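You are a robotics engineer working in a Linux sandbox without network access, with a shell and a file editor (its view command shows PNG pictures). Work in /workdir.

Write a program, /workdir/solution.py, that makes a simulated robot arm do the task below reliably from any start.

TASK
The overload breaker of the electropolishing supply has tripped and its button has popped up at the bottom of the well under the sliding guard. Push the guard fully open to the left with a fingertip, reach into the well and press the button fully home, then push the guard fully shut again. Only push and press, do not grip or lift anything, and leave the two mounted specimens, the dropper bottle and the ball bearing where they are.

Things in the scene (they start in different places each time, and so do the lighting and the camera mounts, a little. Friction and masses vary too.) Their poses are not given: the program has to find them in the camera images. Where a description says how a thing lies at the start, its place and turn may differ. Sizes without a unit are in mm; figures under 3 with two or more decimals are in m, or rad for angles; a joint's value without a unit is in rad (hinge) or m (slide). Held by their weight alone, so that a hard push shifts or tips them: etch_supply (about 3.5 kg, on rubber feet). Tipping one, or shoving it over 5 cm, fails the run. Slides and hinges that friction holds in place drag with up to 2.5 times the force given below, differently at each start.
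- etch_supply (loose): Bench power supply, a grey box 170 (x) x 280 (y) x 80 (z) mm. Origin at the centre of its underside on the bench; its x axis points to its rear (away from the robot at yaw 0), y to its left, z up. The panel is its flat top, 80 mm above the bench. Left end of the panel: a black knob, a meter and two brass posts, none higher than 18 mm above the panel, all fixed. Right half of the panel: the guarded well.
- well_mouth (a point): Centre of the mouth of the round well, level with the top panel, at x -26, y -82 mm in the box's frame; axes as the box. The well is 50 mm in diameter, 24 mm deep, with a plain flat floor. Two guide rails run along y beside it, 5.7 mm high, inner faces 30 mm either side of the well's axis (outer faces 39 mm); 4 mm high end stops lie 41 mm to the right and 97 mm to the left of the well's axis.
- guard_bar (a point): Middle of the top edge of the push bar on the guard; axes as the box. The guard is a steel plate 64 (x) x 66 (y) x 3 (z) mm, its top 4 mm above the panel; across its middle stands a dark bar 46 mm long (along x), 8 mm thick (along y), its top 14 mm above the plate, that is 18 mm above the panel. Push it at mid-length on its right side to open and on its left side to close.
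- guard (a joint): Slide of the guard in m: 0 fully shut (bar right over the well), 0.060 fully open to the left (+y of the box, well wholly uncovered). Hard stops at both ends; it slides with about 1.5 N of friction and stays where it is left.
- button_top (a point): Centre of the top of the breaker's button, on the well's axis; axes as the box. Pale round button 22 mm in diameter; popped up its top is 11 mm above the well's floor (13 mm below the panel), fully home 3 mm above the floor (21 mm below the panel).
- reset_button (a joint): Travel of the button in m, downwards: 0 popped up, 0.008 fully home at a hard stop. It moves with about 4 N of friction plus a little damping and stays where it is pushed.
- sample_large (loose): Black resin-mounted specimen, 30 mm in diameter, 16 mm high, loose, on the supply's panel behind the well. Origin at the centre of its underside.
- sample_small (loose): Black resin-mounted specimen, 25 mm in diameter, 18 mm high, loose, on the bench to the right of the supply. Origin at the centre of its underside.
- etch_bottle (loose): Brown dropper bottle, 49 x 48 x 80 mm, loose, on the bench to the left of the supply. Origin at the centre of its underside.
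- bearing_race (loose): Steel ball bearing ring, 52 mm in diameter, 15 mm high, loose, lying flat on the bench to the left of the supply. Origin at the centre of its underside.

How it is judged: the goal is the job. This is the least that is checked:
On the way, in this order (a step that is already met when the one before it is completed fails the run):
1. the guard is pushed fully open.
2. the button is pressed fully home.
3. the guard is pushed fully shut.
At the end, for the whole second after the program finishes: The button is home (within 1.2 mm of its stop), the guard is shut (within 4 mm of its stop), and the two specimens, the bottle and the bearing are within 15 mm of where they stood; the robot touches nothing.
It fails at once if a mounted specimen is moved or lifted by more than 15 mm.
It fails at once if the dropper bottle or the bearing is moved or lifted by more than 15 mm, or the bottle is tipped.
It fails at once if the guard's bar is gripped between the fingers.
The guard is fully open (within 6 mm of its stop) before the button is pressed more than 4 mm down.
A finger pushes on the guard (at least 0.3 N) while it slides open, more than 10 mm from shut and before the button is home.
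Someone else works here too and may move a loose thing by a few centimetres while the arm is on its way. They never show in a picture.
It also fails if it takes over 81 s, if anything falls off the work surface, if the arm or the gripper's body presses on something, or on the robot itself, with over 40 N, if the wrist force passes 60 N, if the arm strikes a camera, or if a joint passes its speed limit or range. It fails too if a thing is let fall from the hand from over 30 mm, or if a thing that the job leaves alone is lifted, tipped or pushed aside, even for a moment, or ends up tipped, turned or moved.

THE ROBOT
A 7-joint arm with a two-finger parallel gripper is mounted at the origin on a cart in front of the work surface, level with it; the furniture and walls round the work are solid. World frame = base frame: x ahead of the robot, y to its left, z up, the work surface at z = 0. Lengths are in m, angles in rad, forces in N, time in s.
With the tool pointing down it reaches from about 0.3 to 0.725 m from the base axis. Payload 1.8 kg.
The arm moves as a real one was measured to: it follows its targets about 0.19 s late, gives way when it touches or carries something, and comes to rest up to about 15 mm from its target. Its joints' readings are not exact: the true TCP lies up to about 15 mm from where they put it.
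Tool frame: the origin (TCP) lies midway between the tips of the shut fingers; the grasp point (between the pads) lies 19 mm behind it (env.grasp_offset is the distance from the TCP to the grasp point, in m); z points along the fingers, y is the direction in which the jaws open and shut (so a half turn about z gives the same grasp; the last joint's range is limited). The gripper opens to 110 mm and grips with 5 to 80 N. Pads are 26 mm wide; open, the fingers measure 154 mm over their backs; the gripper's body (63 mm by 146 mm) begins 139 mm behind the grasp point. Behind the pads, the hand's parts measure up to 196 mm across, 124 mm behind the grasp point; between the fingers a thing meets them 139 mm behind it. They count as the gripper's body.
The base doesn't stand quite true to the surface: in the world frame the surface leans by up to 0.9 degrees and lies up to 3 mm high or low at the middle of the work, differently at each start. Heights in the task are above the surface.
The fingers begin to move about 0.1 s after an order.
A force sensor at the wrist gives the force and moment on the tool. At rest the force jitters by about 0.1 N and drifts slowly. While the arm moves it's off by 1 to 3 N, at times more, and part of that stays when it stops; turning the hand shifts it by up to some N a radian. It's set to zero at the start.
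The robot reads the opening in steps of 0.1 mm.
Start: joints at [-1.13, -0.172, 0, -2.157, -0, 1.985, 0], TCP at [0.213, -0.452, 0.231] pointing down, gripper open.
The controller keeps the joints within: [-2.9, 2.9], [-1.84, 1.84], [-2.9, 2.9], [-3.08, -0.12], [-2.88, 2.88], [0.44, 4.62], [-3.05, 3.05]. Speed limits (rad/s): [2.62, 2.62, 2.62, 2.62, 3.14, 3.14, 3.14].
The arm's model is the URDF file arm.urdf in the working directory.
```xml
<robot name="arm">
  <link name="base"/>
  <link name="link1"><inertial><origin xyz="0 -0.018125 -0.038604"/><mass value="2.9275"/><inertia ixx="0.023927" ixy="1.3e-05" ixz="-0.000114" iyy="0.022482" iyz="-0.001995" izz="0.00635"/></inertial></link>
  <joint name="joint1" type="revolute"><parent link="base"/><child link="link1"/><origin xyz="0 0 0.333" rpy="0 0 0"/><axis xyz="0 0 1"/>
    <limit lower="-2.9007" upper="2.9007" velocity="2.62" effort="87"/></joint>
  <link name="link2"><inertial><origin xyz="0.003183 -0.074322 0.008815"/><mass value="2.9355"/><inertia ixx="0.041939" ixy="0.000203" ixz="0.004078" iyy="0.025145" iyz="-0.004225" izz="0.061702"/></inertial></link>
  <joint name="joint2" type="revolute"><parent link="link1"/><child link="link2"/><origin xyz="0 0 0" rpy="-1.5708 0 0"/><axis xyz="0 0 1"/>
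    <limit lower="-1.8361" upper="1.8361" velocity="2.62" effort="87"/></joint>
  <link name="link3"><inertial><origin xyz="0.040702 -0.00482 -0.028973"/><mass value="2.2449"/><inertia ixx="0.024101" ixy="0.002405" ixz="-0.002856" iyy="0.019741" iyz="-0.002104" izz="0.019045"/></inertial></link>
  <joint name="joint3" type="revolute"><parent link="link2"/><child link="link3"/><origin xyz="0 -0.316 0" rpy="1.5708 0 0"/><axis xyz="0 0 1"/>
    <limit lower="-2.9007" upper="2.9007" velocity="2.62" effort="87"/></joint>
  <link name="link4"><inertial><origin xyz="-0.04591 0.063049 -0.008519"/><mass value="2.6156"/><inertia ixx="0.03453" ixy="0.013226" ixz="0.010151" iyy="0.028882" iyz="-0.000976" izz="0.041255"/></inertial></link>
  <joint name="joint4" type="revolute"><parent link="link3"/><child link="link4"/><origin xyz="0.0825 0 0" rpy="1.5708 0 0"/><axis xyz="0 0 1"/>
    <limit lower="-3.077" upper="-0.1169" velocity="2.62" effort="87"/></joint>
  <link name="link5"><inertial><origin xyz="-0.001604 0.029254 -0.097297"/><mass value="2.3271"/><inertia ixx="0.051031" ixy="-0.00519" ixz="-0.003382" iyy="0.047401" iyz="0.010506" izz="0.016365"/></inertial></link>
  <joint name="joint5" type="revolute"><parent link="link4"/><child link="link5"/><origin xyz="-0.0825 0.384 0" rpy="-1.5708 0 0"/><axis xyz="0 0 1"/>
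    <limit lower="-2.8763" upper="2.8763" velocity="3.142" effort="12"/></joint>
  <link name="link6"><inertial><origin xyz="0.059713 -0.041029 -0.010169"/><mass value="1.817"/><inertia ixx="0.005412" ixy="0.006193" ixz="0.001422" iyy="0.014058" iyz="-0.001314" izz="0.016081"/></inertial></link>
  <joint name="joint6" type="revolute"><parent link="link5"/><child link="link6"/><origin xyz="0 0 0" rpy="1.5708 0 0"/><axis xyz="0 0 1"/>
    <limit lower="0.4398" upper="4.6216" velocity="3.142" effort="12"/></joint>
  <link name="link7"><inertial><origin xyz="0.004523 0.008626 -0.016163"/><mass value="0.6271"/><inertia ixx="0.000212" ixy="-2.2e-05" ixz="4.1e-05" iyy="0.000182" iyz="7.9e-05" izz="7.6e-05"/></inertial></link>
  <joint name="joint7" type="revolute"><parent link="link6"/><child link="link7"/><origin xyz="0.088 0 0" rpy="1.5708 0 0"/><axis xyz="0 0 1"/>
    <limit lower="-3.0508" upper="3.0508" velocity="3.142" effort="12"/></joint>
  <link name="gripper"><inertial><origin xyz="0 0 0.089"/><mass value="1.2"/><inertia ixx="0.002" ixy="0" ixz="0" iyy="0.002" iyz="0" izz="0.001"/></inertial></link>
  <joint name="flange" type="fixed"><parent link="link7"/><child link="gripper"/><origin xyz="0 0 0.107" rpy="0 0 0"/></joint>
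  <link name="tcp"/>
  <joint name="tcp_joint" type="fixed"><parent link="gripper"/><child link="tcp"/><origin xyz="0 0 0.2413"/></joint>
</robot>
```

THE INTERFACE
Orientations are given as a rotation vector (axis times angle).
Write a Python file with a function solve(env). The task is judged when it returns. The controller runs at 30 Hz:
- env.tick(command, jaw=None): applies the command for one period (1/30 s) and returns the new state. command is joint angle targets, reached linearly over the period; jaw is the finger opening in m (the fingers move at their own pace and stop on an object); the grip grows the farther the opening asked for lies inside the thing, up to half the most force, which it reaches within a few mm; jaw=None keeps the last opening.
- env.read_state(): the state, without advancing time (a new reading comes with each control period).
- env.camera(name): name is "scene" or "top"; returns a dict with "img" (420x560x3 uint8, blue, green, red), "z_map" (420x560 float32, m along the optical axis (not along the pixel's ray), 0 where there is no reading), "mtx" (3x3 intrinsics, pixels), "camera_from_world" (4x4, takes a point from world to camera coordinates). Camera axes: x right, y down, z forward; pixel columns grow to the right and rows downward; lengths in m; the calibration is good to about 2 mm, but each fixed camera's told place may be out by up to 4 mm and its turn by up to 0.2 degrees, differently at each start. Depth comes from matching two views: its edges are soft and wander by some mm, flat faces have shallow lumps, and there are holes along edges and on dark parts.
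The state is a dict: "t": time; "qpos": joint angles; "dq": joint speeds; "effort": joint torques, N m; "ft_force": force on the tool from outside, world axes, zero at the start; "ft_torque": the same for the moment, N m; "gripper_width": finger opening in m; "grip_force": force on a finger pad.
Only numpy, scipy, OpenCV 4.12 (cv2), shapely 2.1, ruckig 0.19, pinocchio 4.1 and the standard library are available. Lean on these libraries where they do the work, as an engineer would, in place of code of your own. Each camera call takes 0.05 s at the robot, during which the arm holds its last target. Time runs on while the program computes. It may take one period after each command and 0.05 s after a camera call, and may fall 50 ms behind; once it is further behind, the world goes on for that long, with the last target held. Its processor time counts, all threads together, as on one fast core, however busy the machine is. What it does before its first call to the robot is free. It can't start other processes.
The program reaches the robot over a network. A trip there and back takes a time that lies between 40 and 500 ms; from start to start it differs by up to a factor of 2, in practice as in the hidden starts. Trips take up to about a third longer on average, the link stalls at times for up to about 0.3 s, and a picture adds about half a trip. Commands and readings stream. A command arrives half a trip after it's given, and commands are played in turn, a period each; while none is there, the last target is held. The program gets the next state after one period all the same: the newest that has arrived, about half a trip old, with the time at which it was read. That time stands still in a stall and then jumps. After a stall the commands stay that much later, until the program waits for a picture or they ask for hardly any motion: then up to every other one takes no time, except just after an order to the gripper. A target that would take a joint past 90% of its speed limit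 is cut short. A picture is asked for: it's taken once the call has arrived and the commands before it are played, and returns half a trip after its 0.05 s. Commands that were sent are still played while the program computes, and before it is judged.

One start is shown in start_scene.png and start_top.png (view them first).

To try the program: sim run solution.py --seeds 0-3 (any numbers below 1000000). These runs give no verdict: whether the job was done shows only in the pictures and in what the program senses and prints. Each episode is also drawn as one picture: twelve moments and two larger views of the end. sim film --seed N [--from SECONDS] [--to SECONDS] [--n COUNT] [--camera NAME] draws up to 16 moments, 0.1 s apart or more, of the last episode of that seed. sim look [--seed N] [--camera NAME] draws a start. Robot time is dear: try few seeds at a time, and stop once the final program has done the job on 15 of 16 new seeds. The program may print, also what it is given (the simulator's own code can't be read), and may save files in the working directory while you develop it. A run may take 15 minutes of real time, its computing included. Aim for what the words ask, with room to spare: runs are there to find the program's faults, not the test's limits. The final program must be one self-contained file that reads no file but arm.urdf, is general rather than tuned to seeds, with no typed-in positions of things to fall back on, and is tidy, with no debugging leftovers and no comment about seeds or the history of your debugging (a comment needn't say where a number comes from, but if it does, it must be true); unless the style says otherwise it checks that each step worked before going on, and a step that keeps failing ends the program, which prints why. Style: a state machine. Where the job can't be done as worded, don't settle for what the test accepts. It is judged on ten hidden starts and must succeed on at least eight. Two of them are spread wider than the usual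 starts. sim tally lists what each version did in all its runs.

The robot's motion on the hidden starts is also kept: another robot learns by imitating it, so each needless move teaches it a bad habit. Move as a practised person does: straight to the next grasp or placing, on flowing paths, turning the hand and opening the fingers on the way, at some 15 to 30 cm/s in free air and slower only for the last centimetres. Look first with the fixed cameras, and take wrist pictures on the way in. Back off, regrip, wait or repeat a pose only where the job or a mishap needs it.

View /workdir/start_scene.png

View /workdir/start_top.png

```bash
cd /workdir; ls -la; sim --help; sim run --help; sim look --help; sim film --help; nproc; python -V
```

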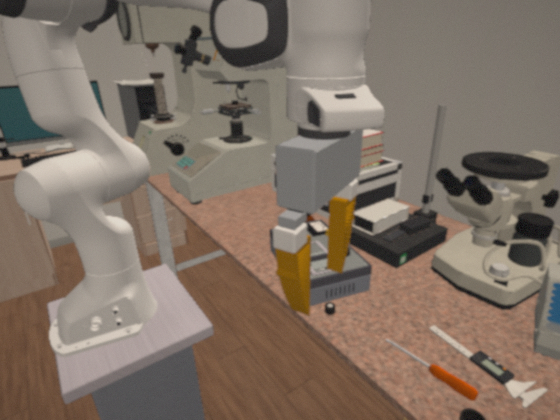

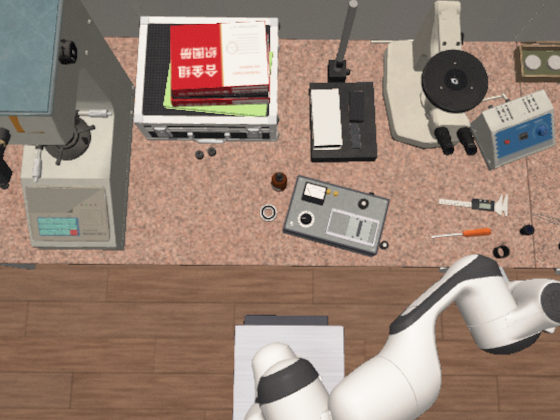

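```text
total 724
drwxr-xr-x  3 agent agent   4096 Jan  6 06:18 .
drwxr-xr-x 23 root  root    4096 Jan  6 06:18 ..
-rw-r--r--  1 agent agent   3548 Jan  1  1970 arm.urdf
drwxr-xr-x  2 agent agent   4096 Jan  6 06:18 pics
-rw-r--r--  1 agent agent 349123 Jan  1  1970 start_scene.png
-rw-r--r--  1 agent agent 370467 Jan  1  1970 start_top.png
usage: sim [-h] {run,look,film,tally} ...

positional arguments:
  {run,look,film,tally}

options:
  -h, --help            show this help message and exit
usage: sim run [-h] [--seeds SEEDS] [--film] program

positional arguments:
  program

options:
  -h, --help     show this help message and exit
  --seeds SEEDS
  --film
usage: sim look [-h] [--seed SEED] [--camera CAMERA]

options:
  -h, --help       show this help message and exit
  --seed SEED
  --camera CAMERA
usage: sim film [-h] [--seed SEED] [--from START] [--to STOP] [--n N]
                [--camera CAMERA]

options:
  -h, --help       show this help message and exit
  --seed SEED
  --from START
  --to STOP
  --n N
  --camera CAMERA
4
Python 3.13.15
```

```bash
cd /workdir; mkdir -p dev data; cat > dev/cap.py <<'E'
import numpy as np, pickle, time, os
def solve(env):
    s=env.read_state()
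    d={'s':s}
    for i in range(2):
      for n in ('top','scene'):
        t=env.read_state()['t']
        d[n+str(i)]=env.camera(n)
        print(n,t,env.read_state()['t'])
    print(s, env.grasp_offset, [a for a in dir(env) if not a.startswith('_')])
    for n in ('top','scene'): print(d[n+'0']['mtx'],d[n+'0']['camera_from_world'])
    k=len(os.listdir('data'))
    pickle.dump(d,open('data/cap%d.pkl'%k,'wb'))
E
time sim run dev/cap.py --seeds 0-5; ls data pics
```

```text
seed 0: ran (2.52 s)
  peaks (forces smoothed over 0.04 s; joint_speed as a share of its limit): {'wrist_N': 0.04, 'joint_speed': 0.0}
  printed:
    top 0.0 0.2167
    scene 0.2167 0.5417
    top 0.5417 0.825
    scene 0.825 1.1417
    {'t': 0.0, 'qpos': array([-1.13000844e+00, -1.72445999e-01,  8.86805280e-04, -2.15568981e+00,
           -1.03459626e-07,  1.98527572e+00,  1.57013748e-05]), 'dq': array([-1.43789484e-03, -4.56121595e-04, -1.47113098e-03,  5.55905522e-05,
            9.49863376e-04,  1.65808736e-03,  2.32844620e-05]), 'effort': array([-1.94561596e-01, -2.65265691e+01, -4.03212767e-01,  2.48890997e+01,
            7.44352107e-01,  2.55363321e+00, -1.47007571e-02]), 'ft_force': array([0., 0., 0.]), 'ft_torque': array([-0.00186936, -0.00120917, -0.00281181]), 'grip_force': 0.0, 'gripper_width': 0.11045999999999999} 0.0189 ['Unreachable', 'camera', 'grasp_offset', 'read_state', 'tick']
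    [[511.75818492   0.         282.88701117]
     [  0.         511.75818492 209.15305265]
     [  0.           0.           1.        ]] [[-0.00216476 -0.99997247 -0.00709673  0.04422124]
     [-0.97772615  0.00360592 -0.2098537   0.51180871]
     [ 0.20987351  0.00648438 -0.97770704  1.45568133]
     [ 0.          0.          0.          1.        ]]
    [[356.94683332   0.         283.95126941]
     [  0.         356.94683332 213.41448629]
     [  0.           0.           1.        ]] [[ 0.81093808 -0.58417581 -0.03343728 -0.37855134]
     [-0.27102248 -0.32435258 -0.90627933  0.21376884]
     [ 0.51858099  0.74399868 -0.42135463  0.82661065]
     [ 0.          0.          0.          1.        ]]
seed 1: ran (2.35 s)
  peaks (forces smoothed over 0.04 s; joint_speed as a share of its limit): {'wrist_N': 0.09, 'joint_speed': 0.0}
  printed:
    top 0.0 0.1833
    scene 0.1833 0.4583
    top 0.4583 0.725
    scene 0.725 0.9833
    {'t': 0.0, 'qpos': array([-1.12999840e+00, -1.72440796e-01,  8.86780116e-04, -2.15570228e+00,
            3.00587589e-06,  1.98530137e+00, -4.26621627e-06]), 'dq': array([-1.29117295e-03,  3.51106556e-05,  1.45496238e-03,  1.30444730e-03,
            1.11858589e-03,  8.88737207e-05,  1.14011378e-03]), 'effort': array([ 2.09040317e-01, -2.66102470e+01,  6.95826353e-02,  2.48749937e+01,
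            7.74416945e-01,  2.54536504e+00, -1.48200428e-02]), 'ft_force': array([0., 0., 0.]), 'ft_torque': array([ 0.00277472, -0.00634844,  0.00187825]), 'grip_force': 0.0, 'gripper_width': 0.11045999999999999} 0.0189 ['Unreachable', 'camera', 'grasp_offset', 'read_state', 'tick']
    [[511.75818492   0.         282.88701117]
     [  0.         511.75818492 209.15305265]
     [  0.           0.           1.        ]] [[-0.0190047  -0.99980956  0.00443555  0.03283941]
     [-0.9841452   0.01792412 -0.17645667  0.48149534]
     [ 0.17634356 -0.00771873 -0.98429841  1.46686492]
     [ 0.          0.          0.          1.        ]]
    [[356.94683332   0.         283.95126941]
     [  0.         356.94683332 213.41448629]
     [  0.           0.           1.        ]] [[ 0.81078161 -0.58521796 -0.01237424 -0.39478871]
     [-0.26387218 -0.34654436 -0.9001547   0.22163649]
     [ 0.52249847  0.73309409 -0.43539453  0.80464306]
     [ 0.          0.          0.          1.        ]]
seed 2: ran (2.66 s)
  peaks (forces smoothed over 0.04 s; joint_speed as a share of its limit): {'wrist_N': 0.1, 'joint_speed': 0.0}
  printed:
    top 0.0 0.2417
    scene 0.2417 0.5667
    top 0.5667 0.9083
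    scene 0.9083 1.2583
    {'t': 0.0, 'qpos': array([-1.12998452e+00, -1.72435218e-01,  8.84318911e-04, -2.15569031e+00,
           -8.19233646e-06,  1.98531097e+00,  2.21303139e-06]), 'dq': array([ 0.00103552,  0.00011918,  0.00072893, -0.00167954,  0.00042819,
           -0.00012927,  0.00157749]), 'effort': array([-2.90306343e-01, -2.65071815e+01, -5.21241423e-01,  2.48925312e+01,
            7.40112587e-01,  2.55613047e+00, -2.11190216e-02]), 'ft_force': array([0., 0., 0.]), 'ft_torque': array([ 0.0006988 ,  0.00364571, -0.00198559]), 'grip_force': 0.0, 'gripper_width': 0.11045999999999999} 0.0189 ['Unreachable', 'camera', 'grasp_offset', 'read_state', 'tick']
    [[511.75818492   0.         282.88701117]
     [  0.         511.75818492 209.15305265]
     [  0.           0.           1.        ]] [[-0.0246303  -0.99953841 -0.01778547  0.04349383]
     [-0.97792629  0.02778272 -0.20709486  0.49410191]
     [ 0.2074934   0.01229207 -0.97815919  1.47954045]
     [ 0.          0.          0.          1.        ]]
    [[356.94683332   0.         283.95126941]
     [  0.         356.94683332 213.41448629]
     [  0.           0.           1.        ]] [[ 8.14836800e-01 -5.79689889e-01  7.89398932e-04 -3.90213304e-01]
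     [-2.46945897e-01 -3.48349046e-01 -9.04251440e-01  1.97007125e-01]
     [ 5.24460403e-01  7.36622410e-01 -4.26999661e-01  8.31217622e-01]
     [ 0.00000000e+00  0.00000000e+00  0.00000000e+00  1.00000000e+00]]
seed 3: ran (2.58 s)
  peaks (forces smoothed over 0.04 s; joint_speed as a share of its limit): {'wrist_N': 0.06, 'joint_speed': 0.0}
  printed:
    top 0.0 0.225
    scene 0.225 0.5417
    top 0.5417 0.8667
    scene 0.8667 1.1833
    {'t': 0.0, 'qpos': array([-1.12999453e+00, -1.72446926e-01,  8.97721141e-04, -2.15569370e+00,
            1.63809935e-05,  1.98529741e+00,  5.65163730e-06]), 'dq': array([ 0.0001508 ,  0.00095746, -0.0001581 , -0.00097394, -0.00021119,
           -0.00074305, -0.00011043]), 'effort': array([-5.08556858e-01, -2.68177337e+01, -7.79354733e-01,  2.48148636e+01,
            7.21488767e-01,  2.52642253e+00, -1.22427327e-02]), 'ft_force': array([0., 0., 0.]), 'ft_torque': array([-0.0018467 , -0.00256725, -0.00392576]), 'grip_force': 0.0, 'gripper_width': 0.11045999999999999} 0.0189 ['Unreachable', 'camera', 'grasp_offset', 'read_state', 'tick']
    [[511.75818492   0.         282.88701117]
     [  0.         511.75818492 209.15305265]
     [  0.           0.           1.        ]] [[-0.01222737 -0.99987359 -0.0101636   0.0382619 ]
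     [-0.97778871  0.01408297 -0.20911934  0.49179202]
     [ 0.20923604  0.00738087 -0.97783731  1.46951851]
     [ 0.          0.          0.          1.        ]]
    [[356.94683332   0.         283.95126941]
     [  0.         356.94683332 213.41448629]
     [  0.           0.           1.        ]] [[ 0.82898401 -0.55826277  0.03358863 -0.38404572]
     [-0.20728432 -0.36247397 -0.90865056  0.19733615]
     [ 0.51944078  0.74629438 -0.41620424  0.82072862]
     [ 0.          0.          0.          1.        ]]
seed 4: ran (2.99 s)
  peaks (forces smoothed over 0.04 s; joint_speed as a share of its limit): {'wrist_N': 0.06, 'joint_speed': 0.0}
  printed:
    top 0.0 0.3
    scene 0.3 0.7167
    top 0.7167 1.15
    scene 1.15 1.5583
    {'t': 0.0, 'qpos': array([-1.12999575e+00, -1.72443390e-01,  8.85495028e-04, -2.15568692e+00,
            4.85031586e-06,  1.98529522e+00, -1.65167894e-05]), 'dq': array([-0.00037682, -0.00106694, -0.0006676 , -0.00093015,  0.00028533,
           -0.00050369,  0.00133616]), 'effort': array([ 1.45653938e-01, -2.67152253e+01, -1.33152638e-02,  2.48487051e+01,
            7.62421165e-01,  2.54167458e+00, -2.25765691e-02]), 'ft_force': array([0., 0., 0.]), 'ft_torque': array([ 0.00729178, -0.00523726,  0.00783054]), 'grip_force': 0.0, 'gripper_width': 0.11045999999999999} 0.0189 ['Unreachable', 'camera', 'grasp_offset', 'read_state', 'tick']
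    [[511.75818492   0.         282.88701117]
     [  0.         511.75818492 209.15305265]
     [  0.           0.           1.        ]] [[-0.06605065 -0.99780932 -0.00372532  0.05739095]
     [-0.97676117  0.06541937 -0.20410274  0.51625782]
     [ 0.20389933 -0.00984237 -0.97894238  1.45313353]
     [ 0.          0.          0.          1.        ]]
    [[356.94683332   0.         283.95126941]
     [  0.         356.94683332 213.41448629]
     [  0.           0.           1.        ]] [[ 0.81055492 -0.5856614  -0.00120515 -0.39361066]
     [-0.27176707 -0.37430103 -0.88658976  0.21305499]
     [ 0.51879031  0.71895721 -0.46255502  0.81883423]
     [ 0.          0.          0.          1.        ]]
seed 5: ran (2.59 s)
  peaks (forces smoothed over 0.04 s; joint_speed as a share of its limit): {'wrist_N': 0.08, 'joint_speed': 0.0}
  printed:
    top 0.0 0.225
    scene 0.225 0.5417
    top 0.5417 0.875
    scene 0.875 1.2
    {'t': 0.0, 'qpos': array([-1.12999350e+00, -1.72442985e-01,  8.76132301e-04, -2.15570625e+00,
            7.04832481e-06,  1.98528455e+00, -1.95359329e-05]), 'dq': array([-0.00070241, -0.00126515,  0.00047789,  0.00016906,  0.00072559,
           -0.00208924, -0.00018897]), 'effort': array([-2.45039765e-01, -2.64104787e+01, -4.67769794e-01,  2.49065533e+01,
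            7.39999731e-01,  2.56538876e+00, -1.23576968e-02]), 'ft_force': array([0., 0., 0.]), 'ft_torque': array([-0.00061624,  0.00164948,  0.00264413]), 'grip_force': 0.0, 'gripper_width': 0.11045999999999999} 0.0189 ['Unreachable', 'camera', 'grasp_offset', 'read_state', 'tick']
    [[511.75818492   0.         282.88701117]
     [  0.         511.75818492 209.15305265]
     [  0.           0.           1.        ]] [[-0.03375742 -0.99929395 -0.01649364  0.04505772]
     [-0.97558871  0.03653078 -0.21654601  0.50303795]
     [ 0.21699564  0.00878098 -0.97613308  1.47819665]
     [ 0.          0.          0.          1.        ]]
    [[356.94683332   0.         283.95126941]
     [  0.         356.94683332 213.41448629]
     [  0.           0.           1.        ]] [[ 0.80138497 -0.59777353 -0.02118811 -0.38483375]
     [-0.25497776 -0.30935526 -0.91612535  0.23688051]
     [ 0.54108083  0.73957159 -0.40033161  0.79189993]
     [ 0.          0.          0.          1.        ]]
6 run
data:
cap0.pkl
cap1.pkl
cap2.pkl
cap3.pkl
cap4.pkl
cap5.pkl

pics:

real	0m30.791s
user	0m0.063s
sys	0m0.019s
```

```bash
cd /workdir; cat > dev/v.py <<'E'
import numpy as np,pickle,cv2
def cloud(c):
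    z=c['z_map'];K=c['mtx'];T=np.linalg.inv(c['camera_from_world'])
    v,u=np.mgrid[:420,:560]
    P=np.stack([(u-K[0,2])/K[0,0]*z,(v-K[1,2])/K[1,1]*z,z],-1)
    return P@T[:3,:3].T+T[:3,3]
if __name__=='__main__':
  A=[];B=[];C=[]
  for k in range(6):
    d=pickle.load(open(f'data/cap{k}.pkl','rb'));c=d['top0']
    P=cloud(c)
    h=cv2.applyColorMap(np.clip((P[...,2]+.01)/.12*255,0,255).astype(np.uint8),cv2.COLORMAP_TURBO);h[c['z_map']==0]=0
    f=lambda i:cv2.resize(i[140:290,240:420],None,fx=3.5,fy=3.5,interpolation=cv2.INTER_CUBIC)
    A.append(f(c['img']));B.append(f(h));C.append(d['scene0']['img'])
  g=lambda A:np.vstack([np.hstack(A[:3]),np.hstack(A[3:])])
  cv2.imwrite('a.png',g(A));cv2.imwrite('b.png',g(B));cv2.imwrite('c.png',g(C))
E
python dev/v.py
```

View /workdir/a.png

View /workdir/b.png

View /workdir/c.png

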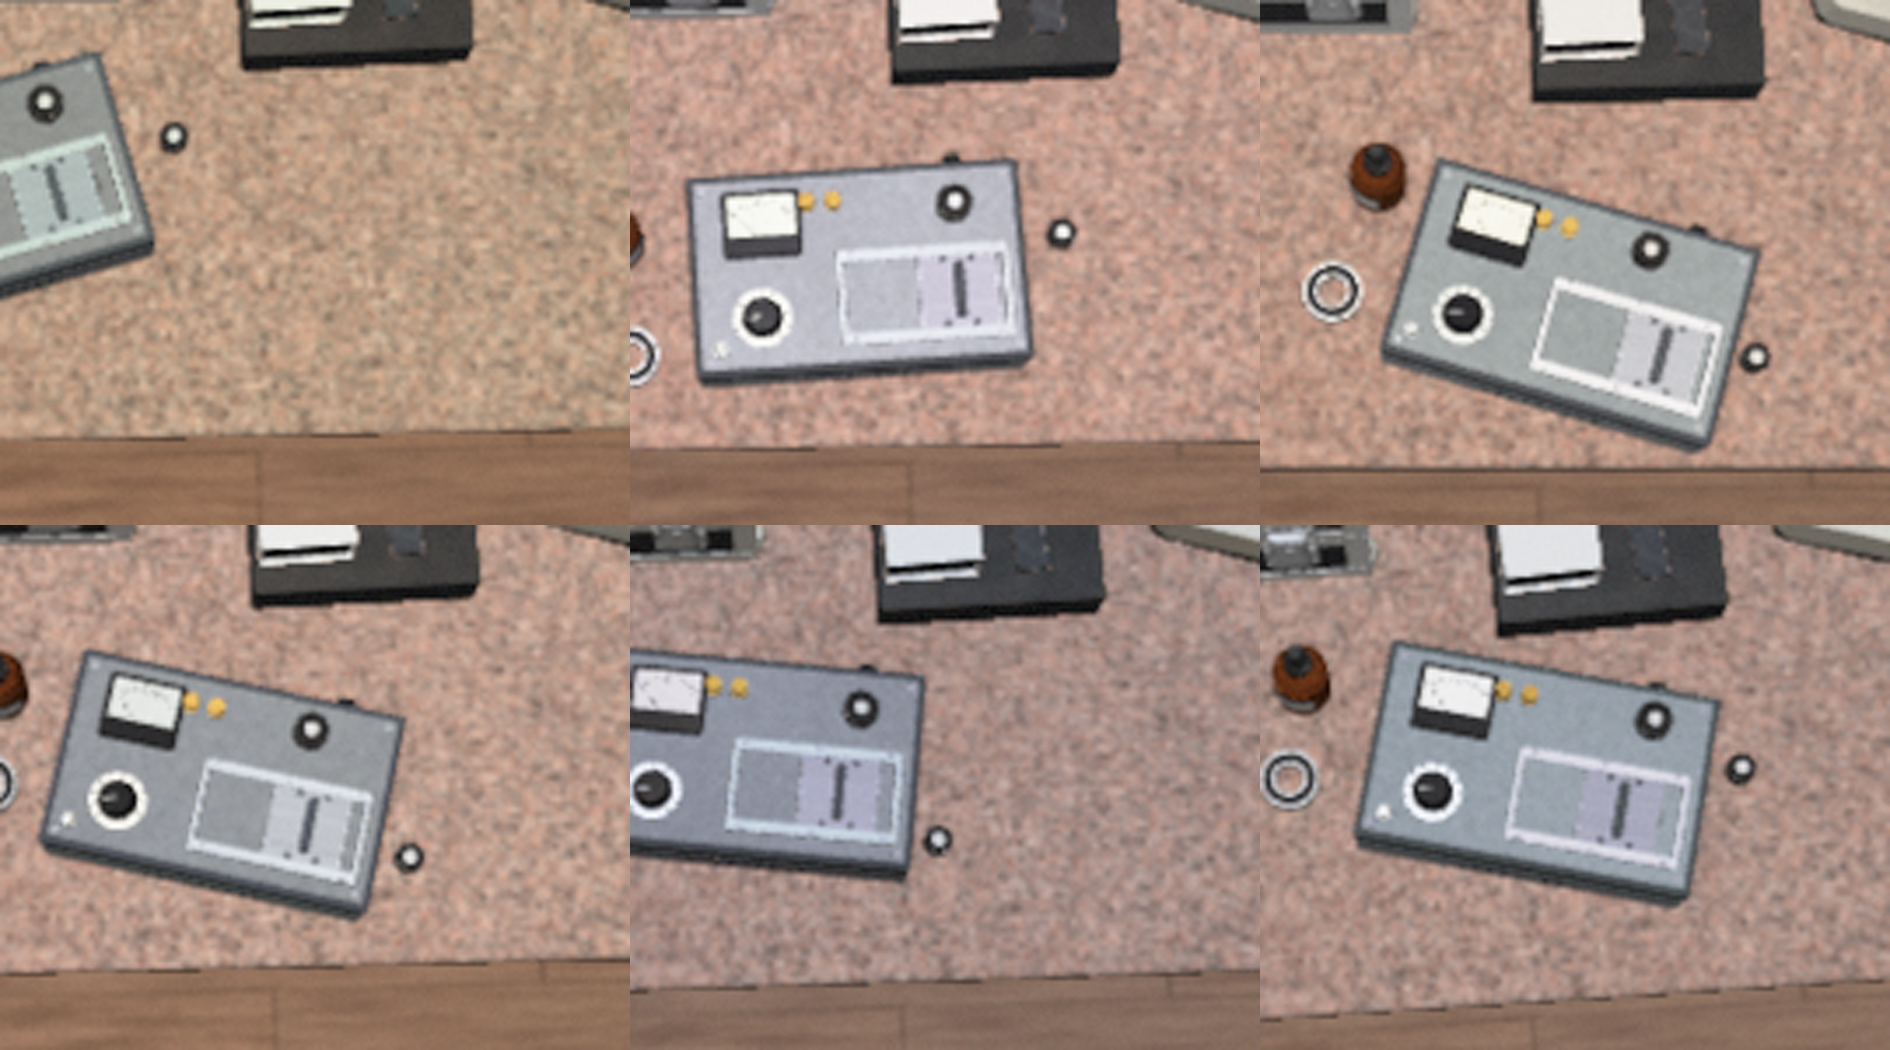

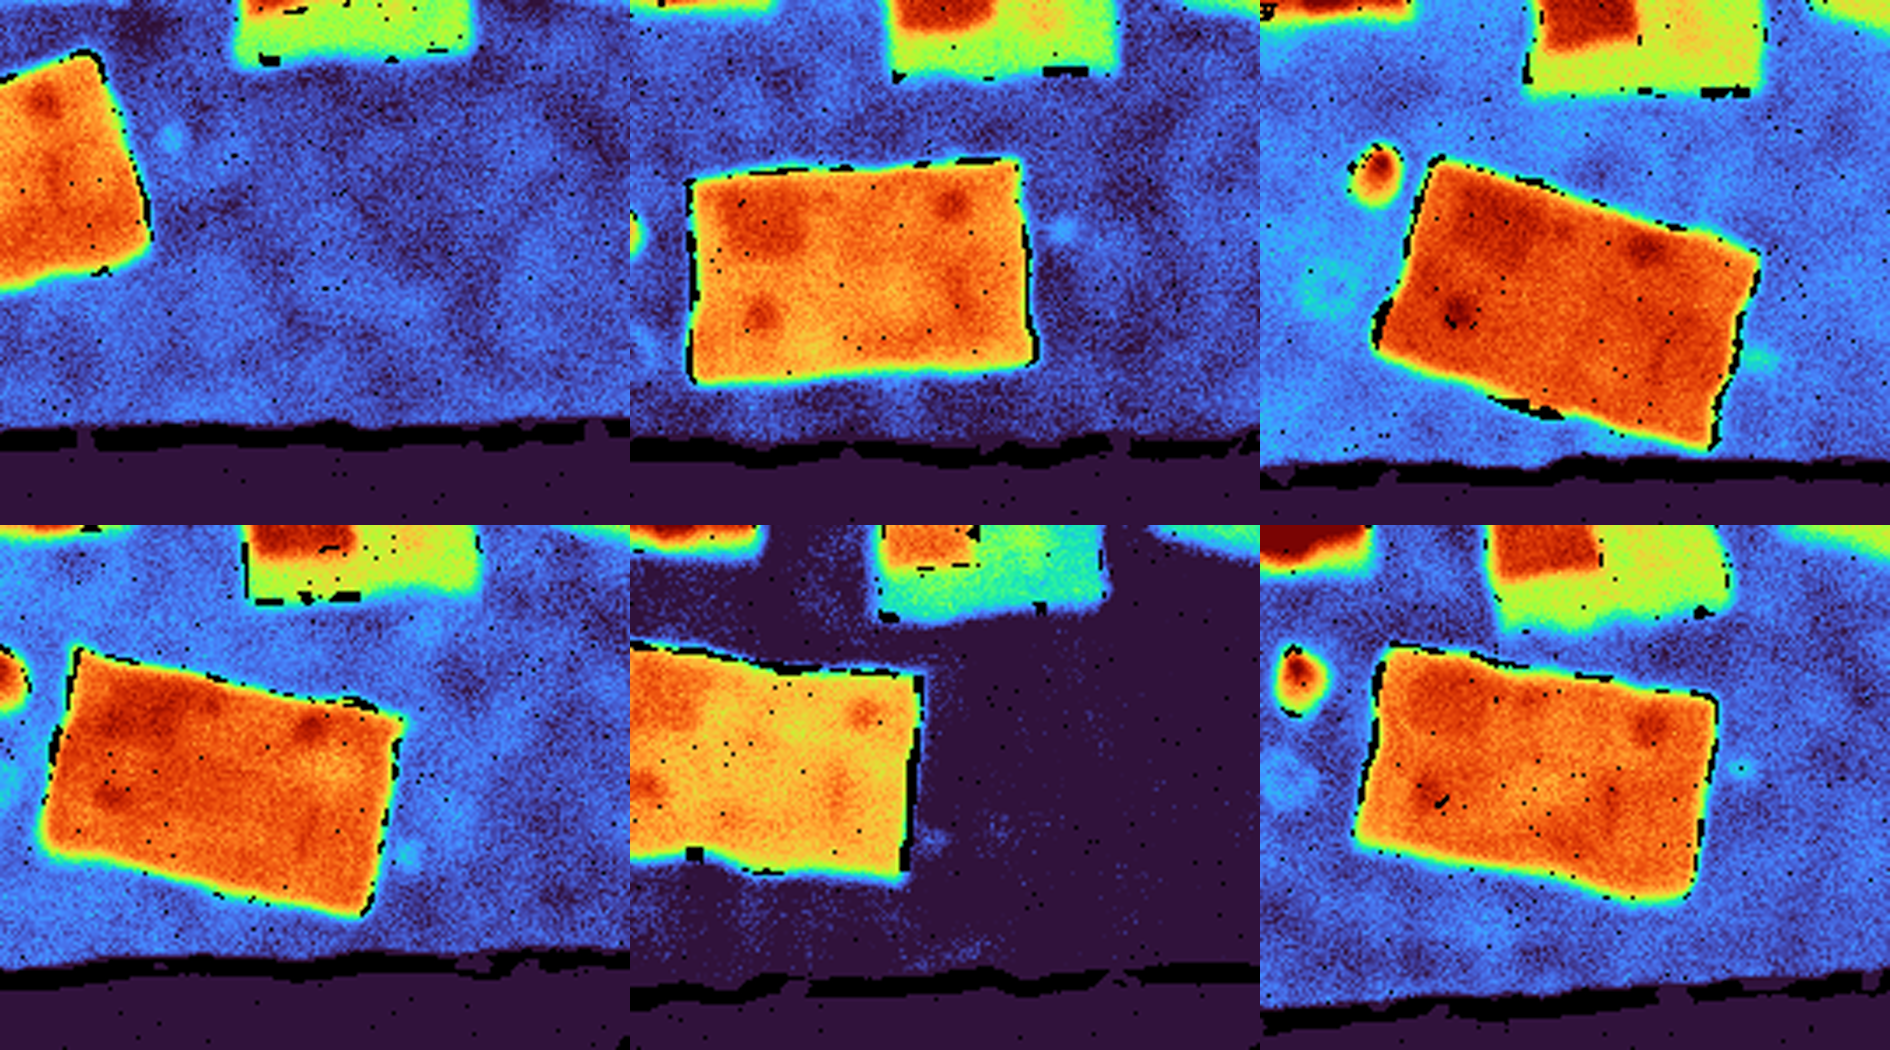

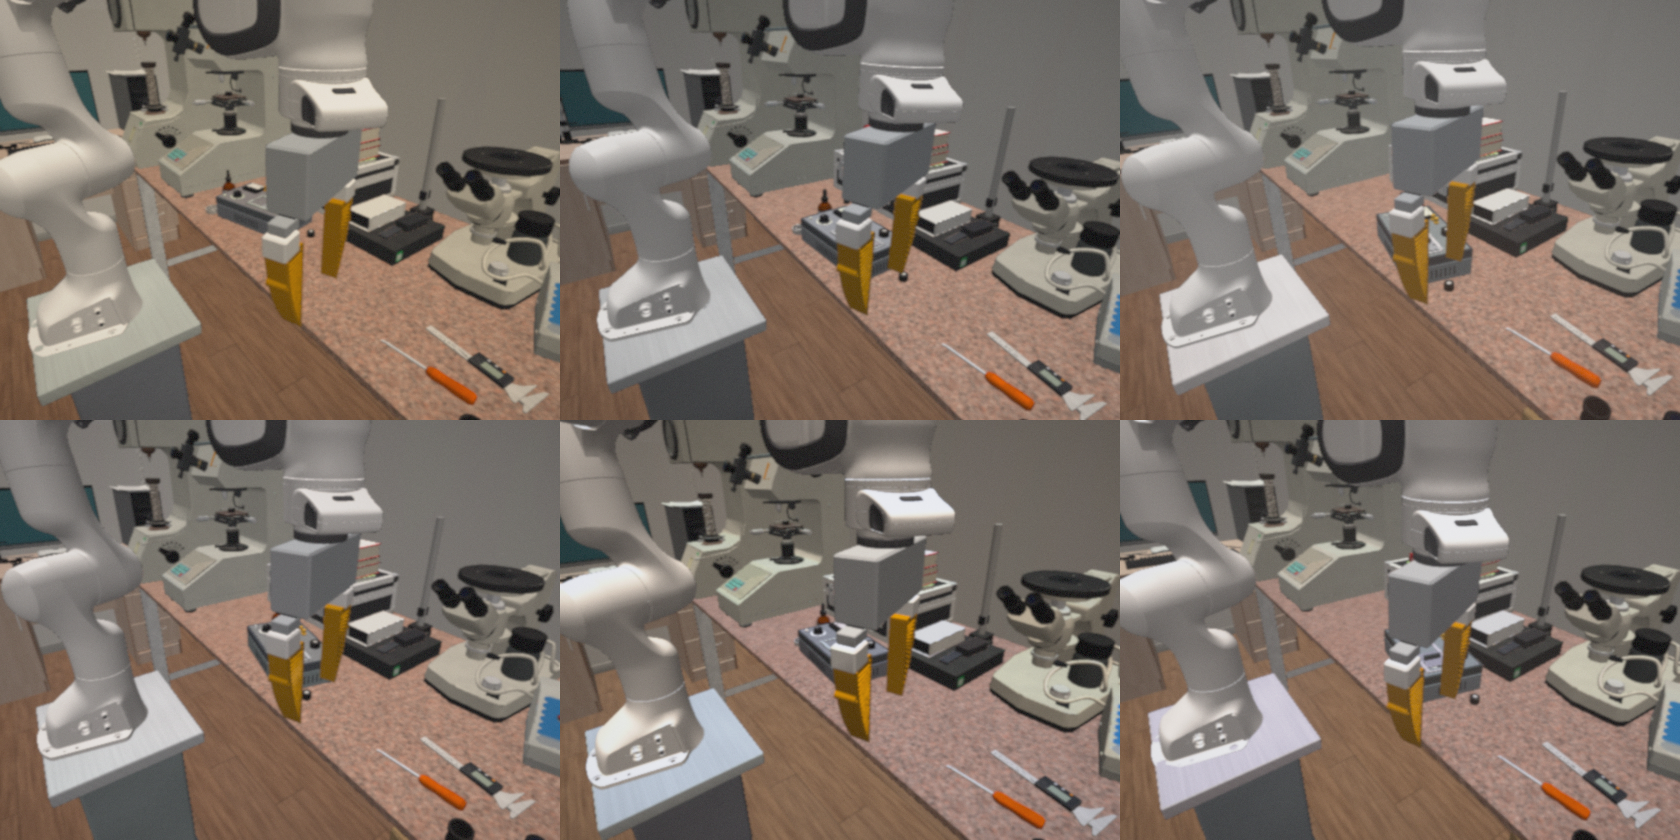

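```bash
cd /workdir; cat > dev/base.py <<'E'
import numpy as np,pickle,cv2,pinocchio as pin
from scipy.spatial.transform import Rotation as Rot
def cloud(c):
    z=c['z_map'];K=c['mtx'];T=np.linalg.inv(c['camera_from_world'])
    v,u=np.mgrid[:420,:560]
    P=np.stack([(u-K[0,2])/K[0,0]*z,(v-K[1,2])/K[1,1]*z,z],-1)
    return P@T[:3,:3].T+T[:3,3]
def proj(c,P):
    T=c['camera_from_world'];Q=(P@T[:3,:3].T+T[:3,3])@c['mtx'].T
    return Q[...,:2]/Q[...,2:]
def back(c,uv,z):
    T=np.linalg.inv(c['camera_from_world']);d=np.c_[uv,np.ones(len(uv))]@np.linalg.inv(c['mtx']).T@T[:3,:3].T
    return T[:3,3]+d*((z-T[2,3])/d[:,2:])
def coarse(c):
    P=cloud(c);ok=(c['z_map']>0)&(P[...,0]>.25)&(P[...,0]<.8)&(abs(P[...,1])<.5)
    z0=np.median(P[...,2][ok&(abs(P[...,2])<.03)])
    m=(ok&(P[...,2]-z0>.055)&(P[...,2]-z0<.115)).astype(np.uint8)
    m=cv2.morphologyEx(m,cv2.MORPH_CLOSE,np.ones((3,3)));m=cv2.morphologyEx(m,cv2.MORPH_OPEN,np.ones((7,7)))
    best=None
    for k in cv2.findContours(m,cv2.RETR_EXTERNAL,cv2.CHAIN_APPROX_NONE)[0]:
        (x,y),(a,b),an=cv2.minAreaRect(back(c,k[:,0].astype(float),.08)[:,:2].astype(np.float32))
        if a>b:a,b,an=b,a,an+90
        e=abs(a-.17)+abs(b-.28)
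        if best is None or e<best[0]:best=(e,x,y,np.radians((an+90)%180-90),z0)
    return best[1:4]
def w(pose,P):
    c,s=np.cos(pose[2]),np.sin(pose[2]);R=np.array([[c,-s,0],[s,c,0],[0,0,1]])
    return np.asarray(P)@R.T+[pose[0],pose[1],0]
def rect(c,pose,z=.08,res=.0005,X=.11,Y=.165):
    x,y=np.meshgrid(np.arange(X,-X,-res),np.arange(Y,-Y,-res),indexing='ij')
    uv=proj(c,w(pose,np.stack([x,y,x*0+z],-1))).astype(np.float32)
    return cv2.remap(c['img'],uv[...,0],uv[...,1],cv2.INTER_CUBIC)
M=pin.buildModelFromUrdf('arm.urdf');D=M.createData();F=M.getFrameId('tcp')
def fk(q):
    pin.framesForwardKinematics(M,D,q);return D.oMf[F].translation.copy(),D.oMf[F].rotation.copy()
def down(yaw):
    c,s=np.cos(yaw),np.sin(yaw);return np.array([[c,s,0],[s,-c,0],[0,0,-1]])
def ik(p,R,q):
    q=q.copy()
    for _ in range(4):
        p0,R0=fk(q);e=np.r_[p-p0,pin.log3(R@R0.T)]
        J=pin.computeFrameJacobian(M,D,q,F,pin.LOCAL_WORLD_ALIGNED)
        idx=[0,1,3,4,5,6]
        q[idx]+=np.linalg.solve(J[:,idx],e)
    return q
E
cat > dev/cap2.py <<'E'
exec(open('dev/base.py').read())
import os
def solve(env):
    s=env.read_state();q=s['qpos'].copy();p,R=fk(q);yaw=np.arctan2(R[1,0],R[0,0]);print(p,yaw)
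    log=[];pics=[]
    top=env.camera('top');pose=coarse(top);print(pose)
    def tick():
        nonlocal q,s
        q=ik(p,down(yaw),q);s=env.tick(q,0.0);log.append((p.copy(),yaw,q.copy(),s))
    def go(p1,y1,T,hold=20):
        nonlocal p,yaw
        p0,y0=p.copy(),yaw;n=int(T*30)
        for i in range(1,n+1):
            u=i/n;u=u**3*(10-15*u+6*u*u);p=p0+(np.array(p1)-p0)*u;yaw=y0+(y1-y0)*u;tick()
        for i in range(hold):tick()
    def pic(both=True):
        a=env.camera('scene');b=env.camera('top') if both else None;tick();pics.append((a,b,s))
        print(s['t'],(fk(s['qpos'])[0]-p).round(4),s['ft_force'].round(2),s['gripper_width'])
    P=p+[-.03,-.03,.08]
    for y in(-2.3,-1.55,-.75):
        go(P,y,1.5);pic(False)
    go(w(pose,[-.026,-.105,.17]),pose[2],2.5);pic()
    go(w(pose,[-.026,-.105,.125]),pose[2],1);pic()
    go(w(pose,[-.026,-.105,.125]),pose[2]-np.pi/2,2);pic()
    pickle.dump((top,pose,pics,log),open('data/e%d.pkl'%len(os.listdir('data')),'wb'))
E
cat > dev/r.py <<'E'
from base import *
A=[]
for k in range(6):
    c=pickle.load(open(f'data/cap{k}.pkl','rb'))['top0'];p=coarse(c);print(np.round(p,3));A.append(rect(c,p))
cv2.imwrite('a.png',np.vstack([np.hstack(A[:3]),np.hstack(A[3:])]))
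E
python dev/r.py; sim run dev/cap2.py --seeds 2 --film; ls data pics
```

View /workdir/a.png

```text
[0.517 0.177 0.258]
[ 0.462 -0.032  0.03 ]
[ 0.455 -0.086 -0.289]
[ 0.476 -0.027 -0.233]
[ 0.505  0.055 -0.142]
[ 0.503 -0.079 -0.248]
seed 2: ran (19.16 s)
  peaks (forces smoothed over 0.04 s; joint_speed as a share of its limit): {'wrist_N': 2.52, 'joint_speed': 0.46}
  printed:
    [ 0.21399284 -0.45260153  0.23200076] -1.1291106659800945
    (0.47554388642311096, -0.027326494455337524, np.float64(-0.23326614672198598))
    2.8 [ 0.0041 -0.0012 -0.001 ] [-0.27 -0.1  -0.01] 0.00041999999999999996
    5.375 [ 0.0042 -0.0014 -0.0007] [ 0.16 -0.1   0.  ] 0.00041999999999999996
    7.9333 [ 0.0042 -0.0015 -0.0005] [-0.11 -0.02  0.01] 0.00041999999999999996
    11.825 [-0.0038 -0.0006  0.0012] [ 0.05 -0.12  0.12] 0.00041999999999999996
    14.2333 [-0.0006 -0.0014  0.0027] [-0.04 -0.03  0.24] 0.00041999999999999996
    17.6583 [-0.0005 -0.0013  0.0027] [-0.12 -0.36 -0.03] 0.00041999999999999996
seed 2 drawn, picture: /workdir/pics/film_7_2.png
1 run
data:
cap0.pkl
cap1.pkl
cap2.pkl
cap3.pkl
cap4.pkl
cap5.pkl
e6.pkl

pics:
film_7_2.png
```

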